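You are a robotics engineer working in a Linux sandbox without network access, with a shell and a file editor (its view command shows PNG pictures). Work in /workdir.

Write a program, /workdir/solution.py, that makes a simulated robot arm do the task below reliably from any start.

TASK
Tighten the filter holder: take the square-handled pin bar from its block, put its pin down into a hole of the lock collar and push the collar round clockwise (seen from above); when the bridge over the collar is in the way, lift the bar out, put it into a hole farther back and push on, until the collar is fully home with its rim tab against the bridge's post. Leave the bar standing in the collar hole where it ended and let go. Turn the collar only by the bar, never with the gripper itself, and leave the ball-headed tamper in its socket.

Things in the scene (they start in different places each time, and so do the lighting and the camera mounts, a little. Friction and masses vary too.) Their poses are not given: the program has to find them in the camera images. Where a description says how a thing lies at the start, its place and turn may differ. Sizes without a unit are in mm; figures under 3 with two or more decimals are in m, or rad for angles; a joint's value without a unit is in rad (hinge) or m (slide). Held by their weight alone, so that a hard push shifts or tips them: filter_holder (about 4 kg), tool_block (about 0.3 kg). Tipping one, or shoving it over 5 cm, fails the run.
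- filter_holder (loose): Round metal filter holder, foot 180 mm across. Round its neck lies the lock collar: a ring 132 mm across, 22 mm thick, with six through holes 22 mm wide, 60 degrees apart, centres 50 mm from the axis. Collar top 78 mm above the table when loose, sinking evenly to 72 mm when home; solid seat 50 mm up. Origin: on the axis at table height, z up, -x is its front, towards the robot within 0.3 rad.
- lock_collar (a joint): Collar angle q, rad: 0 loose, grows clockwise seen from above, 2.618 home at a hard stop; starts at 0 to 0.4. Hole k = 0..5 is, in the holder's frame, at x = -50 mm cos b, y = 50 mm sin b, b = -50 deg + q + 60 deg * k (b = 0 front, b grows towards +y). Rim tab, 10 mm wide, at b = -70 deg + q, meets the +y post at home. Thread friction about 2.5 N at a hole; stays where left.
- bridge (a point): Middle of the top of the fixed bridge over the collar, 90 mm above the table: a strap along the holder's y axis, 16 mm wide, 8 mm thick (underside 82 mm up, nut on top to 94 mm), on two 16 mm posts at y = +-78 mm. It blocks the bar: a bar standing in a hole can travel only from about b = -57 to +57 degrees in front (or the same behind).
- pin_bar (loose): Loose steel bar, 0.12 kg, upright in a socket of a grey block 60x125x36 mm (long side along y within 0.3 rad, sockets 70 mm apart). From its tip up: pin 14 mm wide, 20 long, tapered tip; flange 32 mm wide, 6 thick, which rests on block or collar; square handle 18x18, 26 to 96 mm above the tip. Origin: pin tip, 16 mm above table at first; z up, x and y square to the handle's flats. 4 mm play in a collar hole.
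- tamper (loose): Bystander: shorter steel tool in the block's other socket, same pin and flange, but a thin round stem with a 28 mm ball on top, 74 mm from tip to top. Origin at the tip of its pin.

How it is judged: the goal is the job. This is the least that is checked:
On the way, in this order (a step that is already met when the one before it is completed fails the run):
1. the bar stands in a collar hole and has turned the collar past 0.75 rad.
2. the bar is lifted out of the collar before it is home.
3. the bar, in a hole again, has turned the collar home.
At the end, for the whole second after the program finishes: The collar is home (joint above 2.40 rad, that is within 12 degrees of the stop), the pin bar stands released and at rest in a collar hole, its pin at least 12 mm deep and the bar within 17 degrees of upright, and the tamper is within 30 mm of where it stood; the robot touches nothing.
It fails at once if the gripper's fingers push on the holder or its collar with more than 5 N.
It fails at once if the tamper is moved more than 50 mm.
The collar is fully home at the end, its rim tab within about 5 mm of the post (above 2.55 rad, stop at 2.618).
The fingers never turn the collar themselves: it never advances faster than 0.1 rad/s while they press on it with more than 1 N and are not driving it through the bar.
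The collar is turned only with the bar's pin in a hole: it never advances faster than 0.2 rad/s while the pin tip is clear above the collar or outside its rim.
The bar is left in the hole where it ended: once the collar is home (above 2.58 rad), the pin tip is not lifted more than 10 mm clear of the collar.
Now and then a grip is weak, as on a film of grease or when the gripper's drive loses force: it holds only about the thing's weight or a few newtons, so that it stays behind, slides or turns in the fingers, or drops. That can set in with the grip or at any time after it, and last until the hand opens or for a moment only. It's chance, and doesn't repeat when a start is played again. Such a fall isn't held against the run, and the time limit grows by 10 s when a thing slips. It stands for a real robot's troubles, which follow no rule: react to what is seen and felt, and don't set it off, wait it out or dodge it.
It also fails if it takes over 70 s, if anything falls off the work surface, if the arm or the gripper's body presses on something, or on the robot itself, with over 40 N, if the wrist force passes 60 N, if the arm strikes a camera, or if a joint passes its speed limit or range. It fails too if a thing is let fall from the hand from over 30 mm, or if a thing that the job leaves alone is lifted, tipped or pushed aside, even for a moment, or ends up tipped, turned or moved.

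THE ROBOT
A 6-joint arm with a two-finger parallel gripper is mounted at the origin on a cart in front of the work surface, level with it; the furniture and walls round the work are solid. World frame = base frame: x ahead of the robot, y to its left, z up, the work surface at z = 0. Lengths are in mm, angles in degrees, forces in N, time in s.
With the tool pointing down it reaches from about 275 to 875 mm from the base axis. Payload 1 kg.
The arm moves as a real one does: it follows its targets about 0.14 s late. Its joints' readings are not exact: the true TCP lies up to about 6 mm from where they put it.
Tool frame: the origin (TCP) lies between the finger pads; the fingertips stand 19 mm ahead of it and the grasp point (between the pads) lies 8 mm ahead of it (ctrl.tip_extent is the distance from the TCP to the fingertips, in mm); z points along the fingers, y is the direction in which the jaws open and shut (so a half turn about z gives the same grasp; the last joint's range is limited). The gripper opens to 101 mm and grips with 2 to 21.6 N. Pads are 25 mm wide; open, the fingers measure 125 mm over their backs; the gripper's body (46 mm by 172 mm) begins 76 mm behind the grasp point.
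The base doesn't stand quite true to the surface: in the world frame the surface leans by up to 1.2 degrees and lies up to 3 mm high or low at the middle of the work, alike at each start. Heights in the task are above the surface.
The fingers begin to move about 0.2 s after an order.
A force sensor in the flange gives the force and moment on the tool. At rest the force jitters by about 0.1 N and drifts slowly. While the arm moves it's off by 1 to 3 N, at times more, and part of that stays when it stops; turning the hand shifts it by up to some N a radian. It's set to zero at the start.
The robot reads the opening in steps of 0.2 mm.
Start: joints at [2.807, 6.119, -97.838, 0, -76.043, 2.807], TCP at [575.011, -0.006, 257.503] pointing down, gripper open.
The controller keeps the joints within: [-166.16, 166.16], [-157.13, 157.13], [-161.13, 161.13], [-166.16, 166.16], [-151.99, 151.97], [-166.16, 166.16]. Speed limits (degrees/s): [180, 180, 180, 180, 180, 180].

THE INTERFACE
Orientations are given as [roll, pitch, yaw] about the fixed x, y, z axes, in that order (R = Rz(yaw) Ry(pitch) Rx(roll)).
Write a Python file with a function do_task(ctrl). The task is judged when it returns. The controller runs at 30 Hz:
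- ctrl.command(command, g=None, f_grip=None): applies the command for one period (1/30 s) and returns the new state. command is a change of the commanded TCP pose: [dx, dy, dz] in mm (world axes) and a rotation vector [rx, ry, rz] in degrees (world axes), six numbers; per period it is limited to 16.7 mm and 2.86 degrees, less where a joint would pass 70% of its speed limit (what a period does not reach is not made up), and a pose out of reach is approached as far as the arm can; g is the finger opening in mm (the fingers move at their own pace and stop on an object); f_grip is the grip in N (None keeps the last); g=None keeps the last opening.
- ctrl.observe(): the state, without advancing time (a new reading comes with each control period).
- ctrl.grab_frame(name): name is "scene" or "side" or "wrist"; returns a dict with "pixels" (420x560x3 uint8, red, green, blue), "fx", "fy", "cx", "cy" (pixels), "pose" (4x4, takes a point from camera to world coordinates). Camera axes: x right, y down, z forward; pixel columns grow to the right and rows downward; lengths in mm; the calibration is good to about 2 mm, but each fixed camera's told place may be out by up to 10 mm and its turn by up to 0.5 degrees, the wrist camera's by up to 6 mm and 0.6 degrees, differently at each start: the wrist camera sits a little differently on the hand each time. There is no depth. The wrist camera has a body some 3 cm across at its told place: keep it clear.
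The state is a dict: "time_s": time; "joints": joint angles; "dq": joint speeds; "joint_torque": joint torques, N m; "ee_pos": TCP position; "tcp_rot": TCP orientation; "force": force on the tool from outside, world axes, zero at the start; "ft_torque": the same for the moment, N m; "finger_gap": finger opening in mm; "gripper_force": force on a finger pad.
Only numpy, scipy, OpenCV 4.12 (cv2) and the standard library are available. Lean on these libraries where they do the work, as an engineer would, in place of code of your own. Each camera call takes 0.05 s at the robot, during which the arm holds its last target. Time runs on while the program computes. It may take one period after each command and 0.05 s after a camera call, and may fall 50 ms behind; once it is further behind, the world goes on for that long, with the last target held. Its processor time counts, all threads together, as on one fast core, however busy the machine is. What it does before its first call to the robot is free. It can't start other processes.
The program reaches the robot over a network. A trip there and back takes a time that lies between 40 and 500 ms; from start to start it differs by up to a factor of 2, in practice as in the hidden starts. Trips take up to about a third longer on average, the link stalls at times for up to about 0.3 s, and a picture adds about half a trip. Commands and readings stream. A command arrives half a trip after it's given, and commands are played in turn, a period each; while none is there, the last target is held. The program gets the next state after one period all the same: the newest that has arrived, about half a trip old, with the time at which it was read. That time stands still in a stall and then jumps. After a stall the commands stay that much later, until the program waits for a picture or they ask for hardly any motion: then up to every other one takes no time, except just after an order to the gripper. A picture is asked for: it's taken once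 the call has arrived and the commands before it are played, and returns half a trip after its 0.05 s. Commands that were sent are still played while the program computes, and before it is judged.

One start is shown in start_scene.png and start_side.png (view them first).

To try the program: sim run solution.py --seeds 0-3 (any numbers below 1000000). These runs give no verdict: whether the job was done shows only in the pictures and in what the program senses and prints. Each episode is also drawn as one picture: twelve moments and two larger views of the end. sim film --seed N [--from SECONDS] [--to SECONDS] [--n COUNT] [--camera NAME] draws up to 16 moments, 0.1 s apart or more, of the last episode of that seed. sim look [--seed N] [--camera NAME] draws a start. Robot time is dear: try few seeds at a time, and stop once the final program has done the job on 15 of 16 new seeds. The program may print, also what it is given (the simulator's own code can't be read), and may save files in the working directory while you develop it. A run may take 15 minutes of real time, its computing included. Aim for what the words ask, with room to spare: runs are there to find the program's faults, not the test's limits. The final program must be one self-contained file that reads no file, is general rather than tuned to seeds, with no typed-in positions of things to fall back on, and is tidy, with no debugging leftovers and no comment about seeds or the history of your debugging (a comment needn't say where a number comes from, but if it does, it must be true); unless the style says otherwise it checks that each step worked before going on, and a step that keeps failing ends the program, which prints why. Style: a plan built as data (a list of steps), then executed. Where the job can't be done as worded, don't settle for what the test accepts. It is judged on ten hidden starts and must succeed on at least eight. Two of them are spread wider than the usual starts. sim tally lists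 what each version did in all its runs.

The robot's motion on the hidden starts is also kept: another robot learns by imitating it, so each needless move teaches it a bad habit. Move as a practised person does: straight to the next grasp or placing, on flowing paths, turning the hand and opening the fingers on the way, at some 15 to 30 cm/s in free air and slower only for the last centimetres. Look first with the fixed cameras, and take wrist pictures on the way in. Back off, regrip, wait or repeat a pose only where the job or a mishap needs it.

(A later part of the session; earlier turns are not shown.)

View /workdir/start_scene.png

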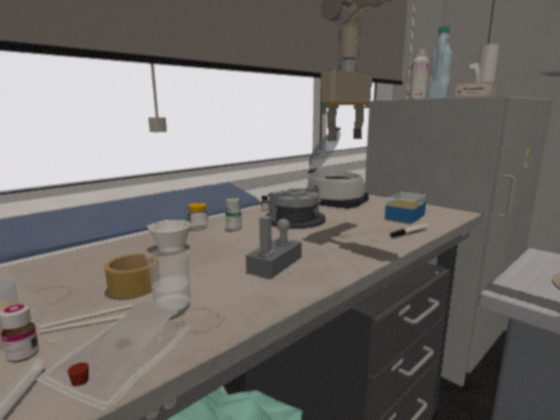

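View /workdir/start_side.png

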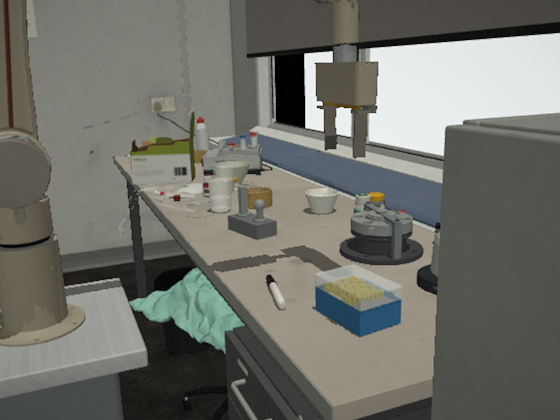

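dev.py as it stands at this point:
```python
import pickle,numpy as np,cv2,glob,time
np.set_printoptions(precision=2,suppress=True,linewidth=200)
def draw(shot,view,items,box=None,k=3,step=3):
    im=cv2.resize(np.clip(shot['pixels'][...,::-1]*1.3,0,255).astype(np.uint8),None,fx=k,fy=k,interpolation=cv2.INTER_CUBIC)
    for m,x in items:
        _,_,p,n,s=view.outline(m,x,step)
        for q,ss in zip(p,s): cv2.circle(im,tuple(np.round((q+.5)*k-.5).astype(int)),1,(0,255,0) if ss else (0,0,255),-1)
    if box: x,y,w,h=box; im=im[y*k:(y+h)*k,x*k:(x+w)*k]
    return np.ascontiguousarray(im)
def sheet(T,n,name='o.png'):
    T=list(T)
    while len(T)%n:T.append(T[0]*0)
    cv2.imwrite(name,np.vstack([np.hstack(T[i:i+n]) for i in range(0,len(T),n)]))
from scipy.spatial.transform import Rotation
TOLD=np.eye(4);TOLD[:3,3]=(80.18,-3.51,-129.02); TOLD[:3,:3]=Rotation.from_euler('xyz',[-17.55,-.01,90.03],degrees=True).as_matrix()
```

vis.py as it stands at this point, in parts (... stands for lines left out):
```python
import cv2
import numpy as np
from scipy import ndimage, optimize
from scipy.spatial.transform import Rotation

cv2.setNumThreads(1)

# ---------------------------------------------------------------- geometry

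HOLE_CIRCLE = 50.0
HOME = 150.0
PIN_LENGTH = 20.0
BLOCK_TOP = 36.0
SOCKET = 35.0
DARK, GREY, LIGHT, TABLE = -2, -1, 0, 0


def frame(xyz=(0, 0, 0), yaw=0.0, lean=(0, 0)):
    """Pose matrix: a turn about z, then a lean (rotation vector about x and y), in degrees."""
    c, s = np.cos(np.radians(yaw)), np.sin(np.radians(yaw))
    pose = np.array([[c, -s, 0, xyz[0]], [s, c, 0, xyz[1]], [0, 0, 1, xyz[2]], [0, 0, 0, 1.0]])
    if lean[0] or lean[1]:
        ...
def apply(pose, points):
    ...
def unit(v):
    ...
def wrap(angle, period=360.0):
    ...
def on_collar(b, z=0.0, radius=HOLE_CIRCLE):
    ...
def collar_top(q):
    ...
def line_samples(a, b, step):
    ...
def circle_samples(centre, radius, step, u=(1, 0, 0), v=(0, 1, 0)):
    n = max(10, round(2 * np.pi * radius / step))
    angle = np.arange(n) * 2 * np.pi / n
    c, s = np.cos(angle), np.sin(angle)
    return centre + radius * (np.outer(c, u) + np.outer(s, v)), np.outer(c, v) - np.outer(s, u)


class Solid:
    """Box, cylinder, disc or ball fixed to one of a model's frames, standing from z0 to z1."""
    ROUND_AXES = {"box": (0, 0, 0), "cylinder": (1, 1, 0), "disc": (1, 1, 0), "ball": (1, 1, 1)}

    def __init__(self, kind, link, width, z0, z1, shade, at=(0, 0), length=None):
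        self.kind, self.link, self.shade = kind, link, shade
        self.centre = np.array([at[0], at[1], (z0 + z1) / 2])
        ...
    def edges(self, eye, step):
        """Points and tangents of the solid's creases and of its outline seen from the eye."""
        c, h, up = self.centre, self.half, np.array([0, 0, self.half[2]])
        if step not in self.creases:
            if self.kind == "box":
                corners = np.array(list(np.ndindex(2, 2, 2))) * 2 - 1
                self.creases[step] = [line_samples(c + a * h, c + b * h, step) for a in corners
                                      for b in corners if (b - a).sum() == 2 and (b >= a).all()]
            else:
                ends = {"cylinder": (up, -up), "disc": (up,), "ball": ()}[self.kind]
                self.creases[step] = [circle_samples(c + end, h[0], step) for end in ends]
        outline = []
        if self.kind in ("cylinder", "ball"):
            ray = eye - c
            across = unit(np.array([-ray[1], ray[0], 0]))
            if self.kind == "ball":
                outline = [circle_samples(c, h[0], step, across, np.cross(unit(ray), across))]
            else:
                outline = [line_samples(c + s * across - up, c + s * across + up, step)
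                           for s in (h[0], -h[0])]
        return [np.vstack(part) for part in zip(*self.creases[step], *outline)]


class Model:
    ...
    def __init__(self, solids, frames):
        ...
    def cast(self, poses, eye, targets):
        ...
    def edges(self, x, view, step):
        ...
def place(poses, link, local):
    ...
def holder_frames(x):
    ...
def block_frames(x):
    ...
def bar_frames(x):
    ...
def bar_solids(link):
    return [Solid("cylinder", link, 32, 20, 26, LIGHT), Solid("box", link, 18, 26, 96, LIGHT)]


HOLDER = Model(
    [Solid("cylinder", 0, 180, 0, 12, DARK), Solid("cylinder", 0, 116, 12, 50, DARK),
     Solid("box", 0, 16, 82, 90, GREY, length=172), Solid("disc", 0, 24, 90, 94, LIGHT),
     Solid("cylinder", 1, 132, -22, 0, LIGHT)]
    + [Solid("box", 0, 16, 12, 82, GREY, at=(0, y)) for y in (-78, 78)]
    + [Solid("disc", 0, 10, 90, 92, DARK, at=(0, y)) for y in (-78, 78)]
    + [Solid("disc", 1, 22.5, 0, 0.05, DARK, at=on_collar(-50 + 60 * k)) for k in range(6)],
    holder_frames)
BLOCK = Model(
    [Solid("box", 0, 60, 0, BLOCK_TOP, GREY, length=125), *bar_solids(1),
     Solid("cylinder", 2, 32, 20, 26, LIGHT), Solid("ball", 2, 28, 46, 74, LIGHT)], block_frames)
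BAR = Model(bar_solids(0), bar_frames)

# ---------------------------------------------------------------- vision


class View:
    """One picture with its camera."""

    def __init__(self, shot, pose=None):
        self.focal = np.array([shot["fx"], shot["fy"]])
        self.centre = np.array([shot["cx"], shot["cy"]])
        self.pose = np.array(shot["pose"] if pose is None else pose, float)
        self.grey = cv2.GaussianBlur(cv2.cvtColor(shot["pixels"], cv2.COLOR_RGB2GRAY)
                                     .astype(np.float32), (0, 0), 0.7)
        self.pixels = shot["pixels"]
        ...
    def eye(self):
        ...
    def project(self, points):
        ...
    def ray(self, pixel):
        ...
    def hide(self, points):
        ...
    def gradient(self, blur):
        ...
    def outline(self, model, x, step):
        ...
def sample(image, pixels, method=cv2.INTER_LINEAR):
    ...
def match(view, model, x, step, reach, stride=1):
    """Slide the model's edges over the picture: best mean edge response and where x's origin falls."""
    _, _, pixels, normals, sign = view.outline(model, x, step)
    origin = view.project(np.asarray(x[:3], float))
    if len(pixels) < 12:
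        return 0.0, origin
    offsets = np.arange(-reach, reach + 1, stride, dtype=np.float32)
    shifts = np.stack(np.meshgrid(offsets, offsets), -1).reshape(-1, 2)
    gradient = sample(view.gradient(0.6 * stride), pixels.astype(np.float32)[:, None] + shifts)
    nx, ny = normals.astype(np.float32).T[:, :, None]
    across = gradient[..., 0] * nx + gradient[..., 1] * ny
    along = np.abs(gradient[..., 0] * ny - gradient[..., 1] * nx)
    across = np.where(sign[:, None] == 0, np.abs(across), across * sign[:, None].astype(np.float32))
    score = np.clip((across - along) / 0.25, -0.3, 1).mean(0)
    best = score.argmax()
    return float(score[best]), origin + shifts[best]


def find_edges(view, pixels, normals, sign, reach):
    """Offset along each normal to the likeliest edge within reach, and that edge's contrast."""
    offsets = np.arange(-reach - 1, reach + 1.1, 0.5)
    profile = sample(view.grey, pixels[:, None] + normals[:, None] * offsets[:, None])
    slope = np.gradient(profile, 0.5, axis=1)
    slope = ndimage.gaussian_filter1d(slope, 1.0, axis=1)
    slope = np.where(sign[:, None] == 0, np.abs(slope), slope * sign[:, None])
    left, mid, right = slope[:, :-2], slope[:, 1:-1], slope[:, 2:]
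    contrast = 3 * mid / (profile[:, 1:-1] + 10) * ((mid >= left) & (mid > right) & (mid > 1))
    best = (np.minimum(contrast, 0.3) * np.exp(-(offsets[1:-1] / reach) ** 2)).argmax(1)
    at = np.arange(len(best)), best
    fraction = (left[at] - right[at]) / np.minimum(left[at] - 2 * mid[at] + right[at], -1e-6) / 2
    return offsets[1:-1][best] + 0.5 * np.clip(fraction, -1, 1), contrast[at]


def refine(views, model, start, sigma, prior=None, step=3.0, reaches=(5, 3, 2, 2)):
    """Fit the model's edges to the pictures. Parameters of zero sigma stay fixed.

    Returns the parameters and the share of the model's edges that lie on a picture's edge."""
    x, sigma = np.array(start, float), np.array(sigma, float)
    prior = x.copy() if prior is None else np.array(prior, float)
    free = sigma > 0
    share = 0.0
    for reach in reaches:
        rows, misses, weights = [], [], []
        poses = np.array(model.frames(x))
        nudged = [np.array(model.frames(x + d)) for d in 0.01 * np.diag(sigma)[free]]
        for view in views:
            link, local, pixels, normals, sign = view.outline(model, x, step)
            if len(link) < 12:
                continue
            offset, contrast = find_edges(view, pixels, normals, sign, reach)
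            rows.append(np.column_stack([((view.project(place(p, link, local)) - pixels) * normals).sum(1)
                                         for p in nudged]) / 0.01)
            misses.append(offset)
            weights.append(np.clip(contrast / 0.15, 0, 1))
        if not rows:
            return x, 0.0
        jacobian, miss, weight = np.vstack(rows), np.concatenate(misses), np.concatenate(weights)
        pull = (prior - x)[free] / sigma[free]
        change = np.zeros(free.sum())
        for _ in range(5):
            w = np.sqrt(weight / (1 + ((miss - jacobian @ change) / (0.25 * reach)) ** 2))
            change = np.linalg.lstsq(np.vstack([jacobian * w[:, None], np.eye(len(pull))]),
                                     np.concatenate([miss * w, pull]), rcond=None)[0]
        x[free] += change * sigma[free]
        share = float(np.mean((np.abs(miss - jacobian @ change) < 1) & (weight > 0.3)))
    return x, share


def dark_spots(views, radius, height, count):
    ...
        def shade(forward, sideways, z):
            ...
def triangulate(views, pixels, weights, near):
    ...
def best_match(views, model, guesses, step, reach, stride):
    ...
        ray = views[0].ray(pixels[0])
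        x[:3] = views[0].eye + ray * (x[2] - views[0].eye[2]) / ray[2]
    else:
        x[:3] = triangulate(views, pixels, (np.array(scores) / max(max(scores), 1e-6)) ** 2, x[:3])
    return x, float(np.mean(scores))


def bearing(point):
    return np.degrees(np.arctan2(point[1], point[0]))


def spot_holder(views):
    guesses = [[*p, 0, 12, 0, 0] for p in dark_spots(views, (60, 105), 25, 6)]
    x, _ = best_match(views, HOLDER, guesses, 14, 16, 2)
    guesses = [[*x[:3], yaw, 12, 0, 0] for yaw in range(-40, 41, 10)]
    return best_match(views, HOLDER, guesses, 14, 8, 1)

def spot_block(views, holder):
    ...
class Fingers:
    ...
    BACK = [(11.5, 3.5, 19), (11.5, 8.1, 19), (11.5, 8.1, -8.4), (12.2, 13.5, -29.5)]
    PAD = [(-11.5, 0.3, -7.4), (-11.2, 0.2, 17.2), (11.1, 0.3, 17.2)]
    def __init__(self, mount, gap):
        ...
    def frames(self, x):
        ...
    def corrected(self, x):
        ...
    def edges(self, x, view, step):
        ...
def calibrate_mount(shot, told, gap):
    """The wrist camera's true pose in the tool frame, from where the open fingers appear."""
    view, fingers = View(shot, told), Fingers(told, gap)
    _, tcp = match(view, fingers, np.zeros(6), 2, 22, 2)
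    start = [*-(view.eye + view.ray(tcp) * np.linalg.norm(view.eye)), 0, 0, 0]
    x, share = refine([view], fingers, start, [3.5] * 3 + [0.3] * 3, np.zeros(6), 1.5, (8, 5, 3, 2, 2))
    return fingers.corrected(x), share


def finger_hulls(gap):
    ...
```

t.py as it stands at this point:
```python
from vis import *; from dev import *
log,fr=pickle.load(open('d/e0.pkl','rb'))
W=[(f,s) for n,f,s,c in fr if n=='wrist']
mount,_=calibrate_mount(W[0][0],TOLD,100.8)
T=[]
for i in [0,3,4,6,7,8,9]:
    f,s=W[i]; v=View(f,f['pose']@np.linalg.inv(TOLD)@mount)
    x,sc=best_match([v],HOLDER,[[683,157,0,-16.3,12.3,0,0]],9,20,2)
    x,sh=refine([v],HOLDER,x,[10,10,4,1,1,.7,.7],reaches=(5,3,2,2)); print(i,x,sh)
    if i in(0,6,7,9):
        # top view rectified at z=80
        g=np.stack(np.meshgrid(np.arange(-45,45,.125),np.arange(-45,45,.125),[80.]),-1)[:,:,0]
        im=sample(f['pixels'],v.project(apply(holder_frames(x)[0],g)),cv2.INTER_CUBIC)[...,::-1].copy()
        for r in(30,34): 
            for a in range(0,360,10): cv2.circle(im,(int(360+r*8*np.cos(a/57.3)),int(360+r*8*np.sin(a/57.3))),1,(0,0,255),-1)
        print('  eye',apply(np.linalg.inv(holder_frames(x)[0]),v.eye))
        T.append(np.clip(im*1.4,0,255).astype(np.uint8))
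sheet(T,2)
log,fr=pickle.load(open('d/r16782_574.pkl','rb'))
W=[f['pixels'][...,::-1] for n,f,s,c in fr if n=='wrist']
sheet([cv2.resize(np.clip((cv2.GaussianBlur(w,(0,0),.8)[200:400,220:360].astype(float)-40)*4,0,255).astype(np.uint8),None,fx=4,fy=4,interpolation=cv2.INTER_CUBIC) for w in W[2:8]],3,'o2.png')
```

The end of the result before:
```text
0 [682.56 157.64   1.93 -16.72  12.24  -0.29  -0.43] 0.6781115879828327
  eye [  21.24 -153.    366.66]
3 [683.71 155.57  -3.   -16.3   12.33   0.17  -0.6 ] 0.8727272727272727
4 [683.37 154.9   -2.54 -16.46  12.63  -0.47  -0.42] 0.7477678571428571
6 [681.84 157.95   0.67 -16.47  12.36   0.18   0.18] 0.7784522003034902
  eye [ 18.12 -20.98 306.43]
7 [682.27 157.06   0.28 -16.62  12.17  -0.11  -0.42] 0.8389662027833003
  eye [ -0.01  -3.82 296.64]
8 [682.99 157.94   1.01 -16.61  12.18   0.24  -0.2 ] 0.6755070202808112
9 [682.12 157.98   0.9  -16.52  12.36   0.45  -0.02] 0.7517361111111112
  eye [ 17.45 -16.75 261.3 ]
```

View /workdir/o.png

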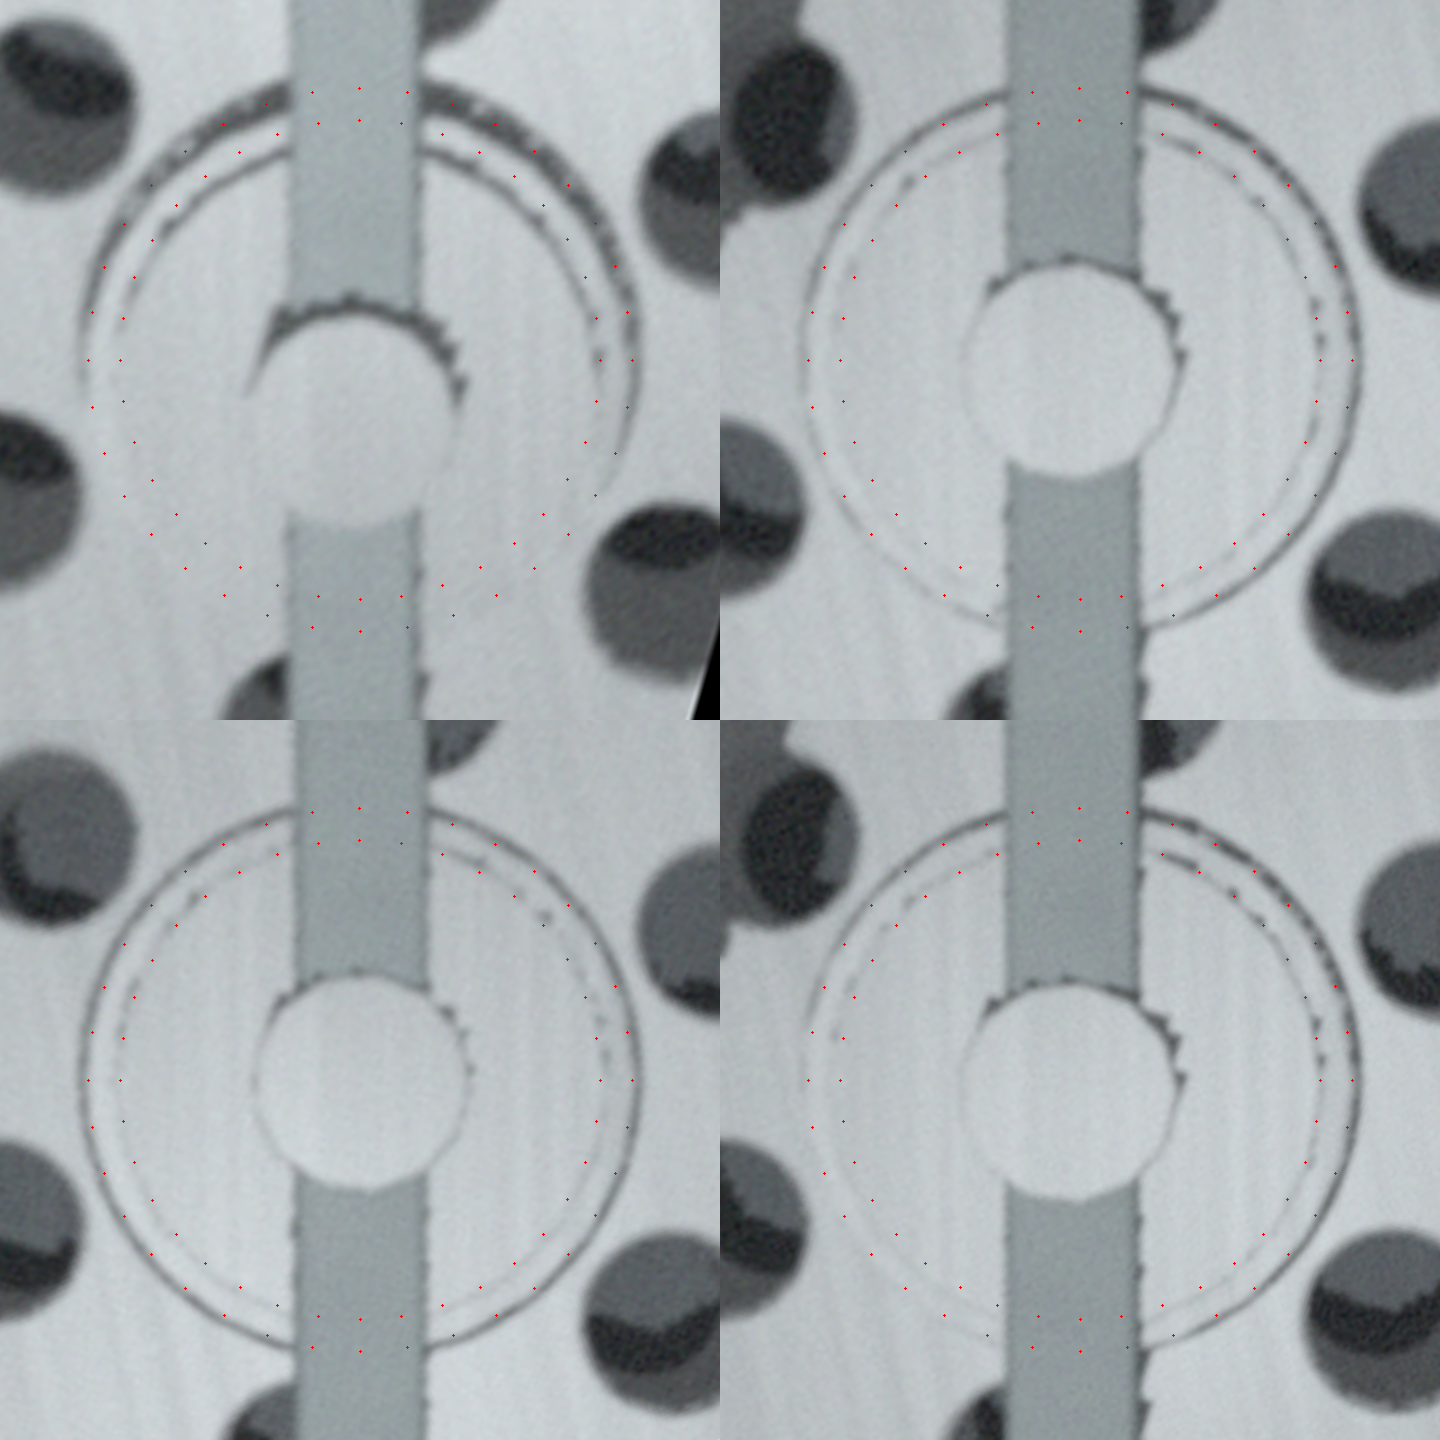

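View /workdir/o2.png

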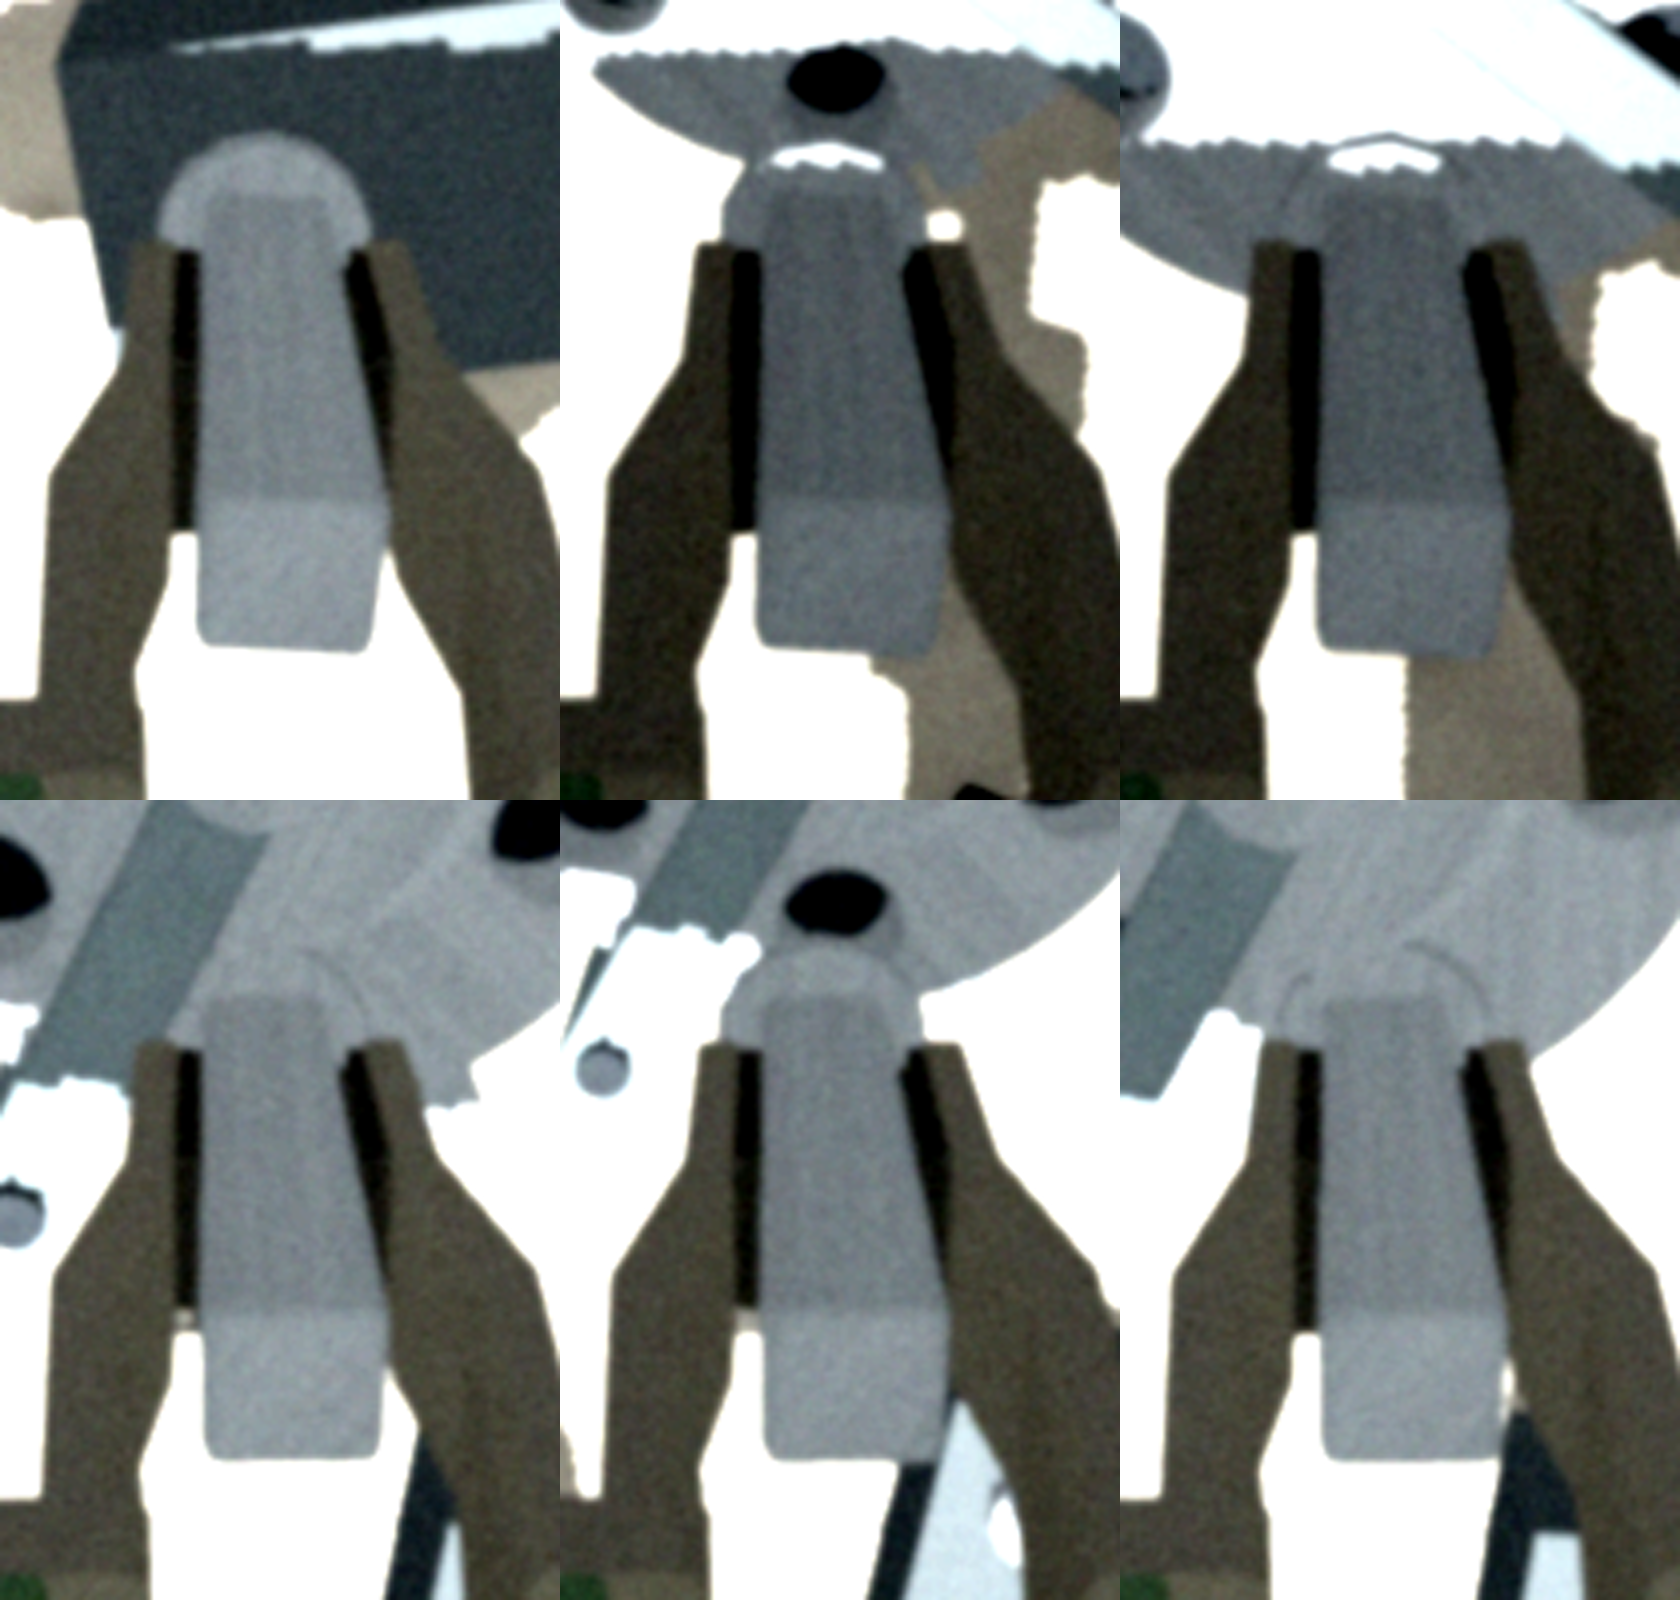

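```bash
cd /workdir; python3 - <<'E'
s=open('vis.py').read()
s='''"""Tighten the filter holder's lock collar with the pin bar.

The fixed cameras find the holder and the tool block, and the wrist camera refines them on the
way in, all by fitting the edges of simple solid models. The job is a list of steps, built from
what is known of the bar and the collar, and built anew whenever a step's check fails.
Lengths are in mm, angles in degrees, forces in N.
"""
from collections import Counter, deque, namedtuple

'''+s
s=s.replace('''"disc": (1, 1, 0), "ball"''','''"disc": (1, 1, 0),
                  "hole": (1, 1, 0), "ball"''')
s=s.replace('''Box, cylinder, disc or ball fixed to one of a model's frames, standing from z0 to z1."""''','''Box, cylinder, ball, disc or collar hole on one of a model's frames, from z0 up to z1."""''')
s=s.replace('''"disc": (up,), "ball"''','''"disc": (up,), "hole": (up,), "ball"''')
s=s.replace('''        return [np.vstack(part) for part in zip(*self.creases[step], *outline)]''','''        elif self.kind == "hole":
            # The lower rim, carried along the line of sight into the hole's mouth.
            points, tangents = circle_samples(c - [0, 0, COLLAR_THICKNESS], h[0], step)
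            points = eye + (points - eye) * (eye[2] - c[2]) / (eye[2] - points[:, 2:])
            inside = np.linalg.norm(points - c, axis=1) < h[0] - 1.5
            outline = [(points[inside], tangents[inside])]
        return [np.vstack(part) for part in zip(*self.creases[step], *outline)]''')
s=s.replace('HOME = 150.0\n','COLLAR_THICKNESS = 22.0\nHOME = 150.0\n')
s=s.replace('Solid("disc", 1, 22.5','Solid("hole", 1, 22.5').replace('Solid("disc", 0, 24, 90, 94','Solid("disc", 0, 25, 90, 94')
s=s.replace('''     Solid("cylinder", 1, 132, -22, 0, LIGHT)]''','''     Solid("cylinder", 1, 132, -COLLAR_THICKNESS, 0, LIGHT)]''')
s=s.replace('''    """One picture with its camera."""

    def __init__(self, shot, pose=None):
''','''    """One picture with its camera; contrast is the step in log brightness that counts in full."""

    def __init__(self, shot, pose=None, contrast=0.25):
        self.contrast = contrast
''')
s=s.replace("(across - along) / 0.25","(across - along) / view.contrast")
s=s.replace('''    profile = sample(view.grey, pixels[:, None] + normals[:, None] * offsets[:, None])
''','''    across = pixels[:, None] + normals[:, None] * offsets[:, None]
    along = normals[:, None, ::-1] * [1, -1]
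    profile = np.mean([sample(view.grey, across + shift * along) for shift in (-1.5, 0, 1.5)], 0)
''')
s=s.replace("(mid > 1))","(mid > 0.6))").replace("np.minimum(contrast, 0.3)","np.minimum(contrast, 2 * view.contrast)").replace("np.clip(contrast / 0.15, 0, 1)","np.clip(contrast / view.contrast, 0, 1)")
s=s.replace("from scipy import ndimage, optimize","from scipy import ndimage")
s=s.replace('''def bearing(point):
    return np.degrees(np.arctan2(point[1], point[0]))


''','')
s=s.replace("View(shot, told), Fingers","View(shot, told, 0.15), Fingers")
s+='''

def fit_holder(view, guess, known):
    """The holder in a wrist picture. The holes repeat every 60 degrees, so the collar's angle is
    taken nearest to the guess. A known holder has been seen from close by and has hardly moved."""
    x = np.array(guess, float)
    turn_collar, turn_bridge = np.eye(7)[4], np.eye(7)[3] + np.eye(7)[4]
    if known:
        guesses = [x + turn * turn_collar for turn in range(-30, 30, 5)]
        x[4] = best_match([view], HOLDER, guesses, 6, 4, 2)[0][4]
        sigma = [1, 1, 0.7, 0.4, 10, 0.15, 0.15]
    else:
        x, _ = best_match([view], HOLDER, [x + turn * turn_collar for turn in range(-30, 30, 10)], 9, 36, 3)
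        x, _ = best_match([view], HOLDER, [x + turn * turn_bridge for turn in range(-24, 25, 4)], 6, 6, 2)
        sigma = [10, 10, 4, 8, 10, 0.5, 0.5]
    x[4] = guess[4] + wrap(x[4] - guess[4], 60)
    return refine([view], HOLDER, x, sigma, reaches=(8, 5, 3, 2, 2))


def fit_block(view, guess):
    """The block and its tools in a wrist picture."""
    guesses = [[*guess[:3], guess[3] + turn, guess[4], guess[5], 0, 0] for turn in range(-16, 17, 8)]
    x, _ = best_match([view], BLOCK, guesses, 5, 54, 3)
    x, _ = refine([view], BLOCK, x, [10, 10, 4, 8, 0, 0, 0, 0], step=2, reaches=(8, 5, 3))
    guesses = [[*x[:4], side, yaw, 0, 0] for side in (-1, 1) for yaw in range(-45, 45, 10)]
    x[4:6] = best_match([view], BLOCK, guesses, 3, 2, 1)[0][4:6]
    return refine([view], BLOCK, x, [5, 5, 3, 3, 0, 10, 1, 1], step=2, reaches=(3, 2, 2))


def held_frames(x):
    """Bar in the tool frame. x: where its axis crosses the pads' middle, how far above its tip
    that is, its pitch between the pads, and the small yaw and roll that the pads allow."""
    pads = frame((x[0], x[1], GRASP_POINT)) @ np.diag([1.0, -1, -1, 1])
    return [pads @ frame(yaw=x[4], lean=(x[5], x[3])) @ frame((0, 0, -x[2]))]


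HELD = Model(bar_solids(0), held_frames)


def fit_held(view, expected):
    """The bar between the pads, in a wrist picture posed in the tool frame."""
    def fitted(start, sigma):
        x, _ = refine([view], HELD, start, sigma, step=1.5, reaches=(4, 3, 2, 2))
        return x, match(view, HELD, x, 1.5, 0)[0]

    stayed = fitted(expected, [1, 0.3, 1.5, 1.5, 2, 0.5])
    guesses = [[0, 0, height, pitch, 0, 0] for height in range(44, 105, 4) for pitch in range(-24, 25, 6)]
    scores = [match(view, HELD, x, 3, 2, 2)[0] for x in guesses]
    moved = max((fitted(guesses[i], [3, 0.3, 4, 5, 2, 0.5]) for i in np.argsort(scores)[-2:]),
                key=lambda fit: fit[1])
    return moved if moved[1] > stayed[1] + 0.08 else stayed
'''
s=s.replace("SOCKET = 35.0\n","SOCKET = 35.0\nGRASP_POINT = 8.0\n")
open('vis.py','w').write(s)
E
cat > t.py <<'E'
from vis import *; from dev import *
log,fr=pickle.load(open('d/r16782_574.pkl','rb'))
W=[(f,s) for n,f,s,c in fr if n=='wrist']
mount,_=calibrate_mount(W[0][0],TOLD,100.8)
def wv(i,tool=False):
    f,s=W[i]; hand=np.eye(4) if tool else f['pose']@np.linalg.inv(TOLD); v=View(f,hand@mount,.1)
    for h in finger_hulls(s['finger_gap']): v.hide(apply(hand,h))
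    return v
T=[];U=[]
t=time.process_time();b,sh=fit_block(wv(1),[568.92,384.44,0,0,1,0,0,0]);print(b,sh,time.process_time()-t); T.append(draw(W[1][0],wv(1),[(BLOCK,b)],(190,120,240,160),k=3,step=2)[:480,:720])
h=[678.42,147.02,0,-20,12,0,0]
for i,q,kn in[(0,12,0),(3,12,0),(4,12,1),(5,105,1),(6,105,1),(7,150,1),(8,150,1)]:
    h=np.array(h,float);h[4]=q;t=time.process_time();h,sh=fit_holder(wv(i),h,kn);print(i,h,sh,time.process_time()-t); T.append(draw(W[i][0],wv(i),[(HOLDER,h)],(100,30,360,240),k=2))
sheet(T,2)
for i in range(2,8):
    t=time.process_time();v=wv(i,True);x,sc=fit_held(v,[0,0,58,0,0,0]);print(i,x,sc,held_frames(x)[0][:3,3],time.process_time()-t);U.append(draw(W[i][0],v,[(HELD,x)],(220,200,140,200),k=4,step=2))
sheet(U,3,'o2.png')
E
OMP_NUM_THREADS=1 python3 t.py
```

View /workdir/o.png

View /workdir/o2.png

```text
[573.1  392.7   -2.73   2.92   1.   -14.69  -0.65   0.18] 0.7803030303030303 0.073822109
0 [682.58 157.57   1.9  -16.72  12.27  -0.32  -0.37] 0.689280868385346 0.073919238
3 [681.63 156.82  -0.   -16.36  12.53  -0.65   0.24] 0.7796852646638054 0.06486988500000002
4 [681.61 156.59   0.41 -16.35  12.51  -0.67   0.32] 0.7059748427672956 0.034890443999999965
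5 [682.91 156.65   0.59 -16.54 107.19  -0.4    0.03] 0.6484848484848484 0.03620035399999999
6 [683.25 157.02   0.19 -16.51 107.26  -0.2   -0.19] 0.7321428571428571 0.035980444
7 [686.82 157.89   0.44 -19.06 150.14   0.02  -0.34] 0.6814701378254211 0.035163692999999996
8 [687.26 158.2   -0.04 -19.07 149.71  -0.    -0.39] 0.6775067750677507 0.03619608400000007
2 [-0.46 -0.   59.26  0.55 -1.1  -0.07] 0.7245367832278857 [-1.03  0.07 67.25] 0.07608066899999999
3 [-0.04  0.   59.11  0.23 -1.69 -0.12] 0.441712614181996 [-0.27  0.13 67.11] 0.076203189
4 [-0.08 -0.07 59.    0.25 -0.52  0.07] 0.38109462890708784 [-0.34 -0.14 67.  ] 0.07430468900000009
5 [-0.49  0.07 58.06  0.84  0.44 -0.16] 0.2500327093940106 [-1.35  0.24 66.05] 0.07176527700000013
6 [-0.36 -0.14 58.27  0.19  0.56  0.14] 0.5146263215957277 [-0.55 -0.28 66.26] 0.07414734899999997
7 [-0.46 -0.02 58.2   0.23  0.13  0.03] 0.2837895370149811 [-0.69 -0.05 66.2 ] 0.07279029799999992
```

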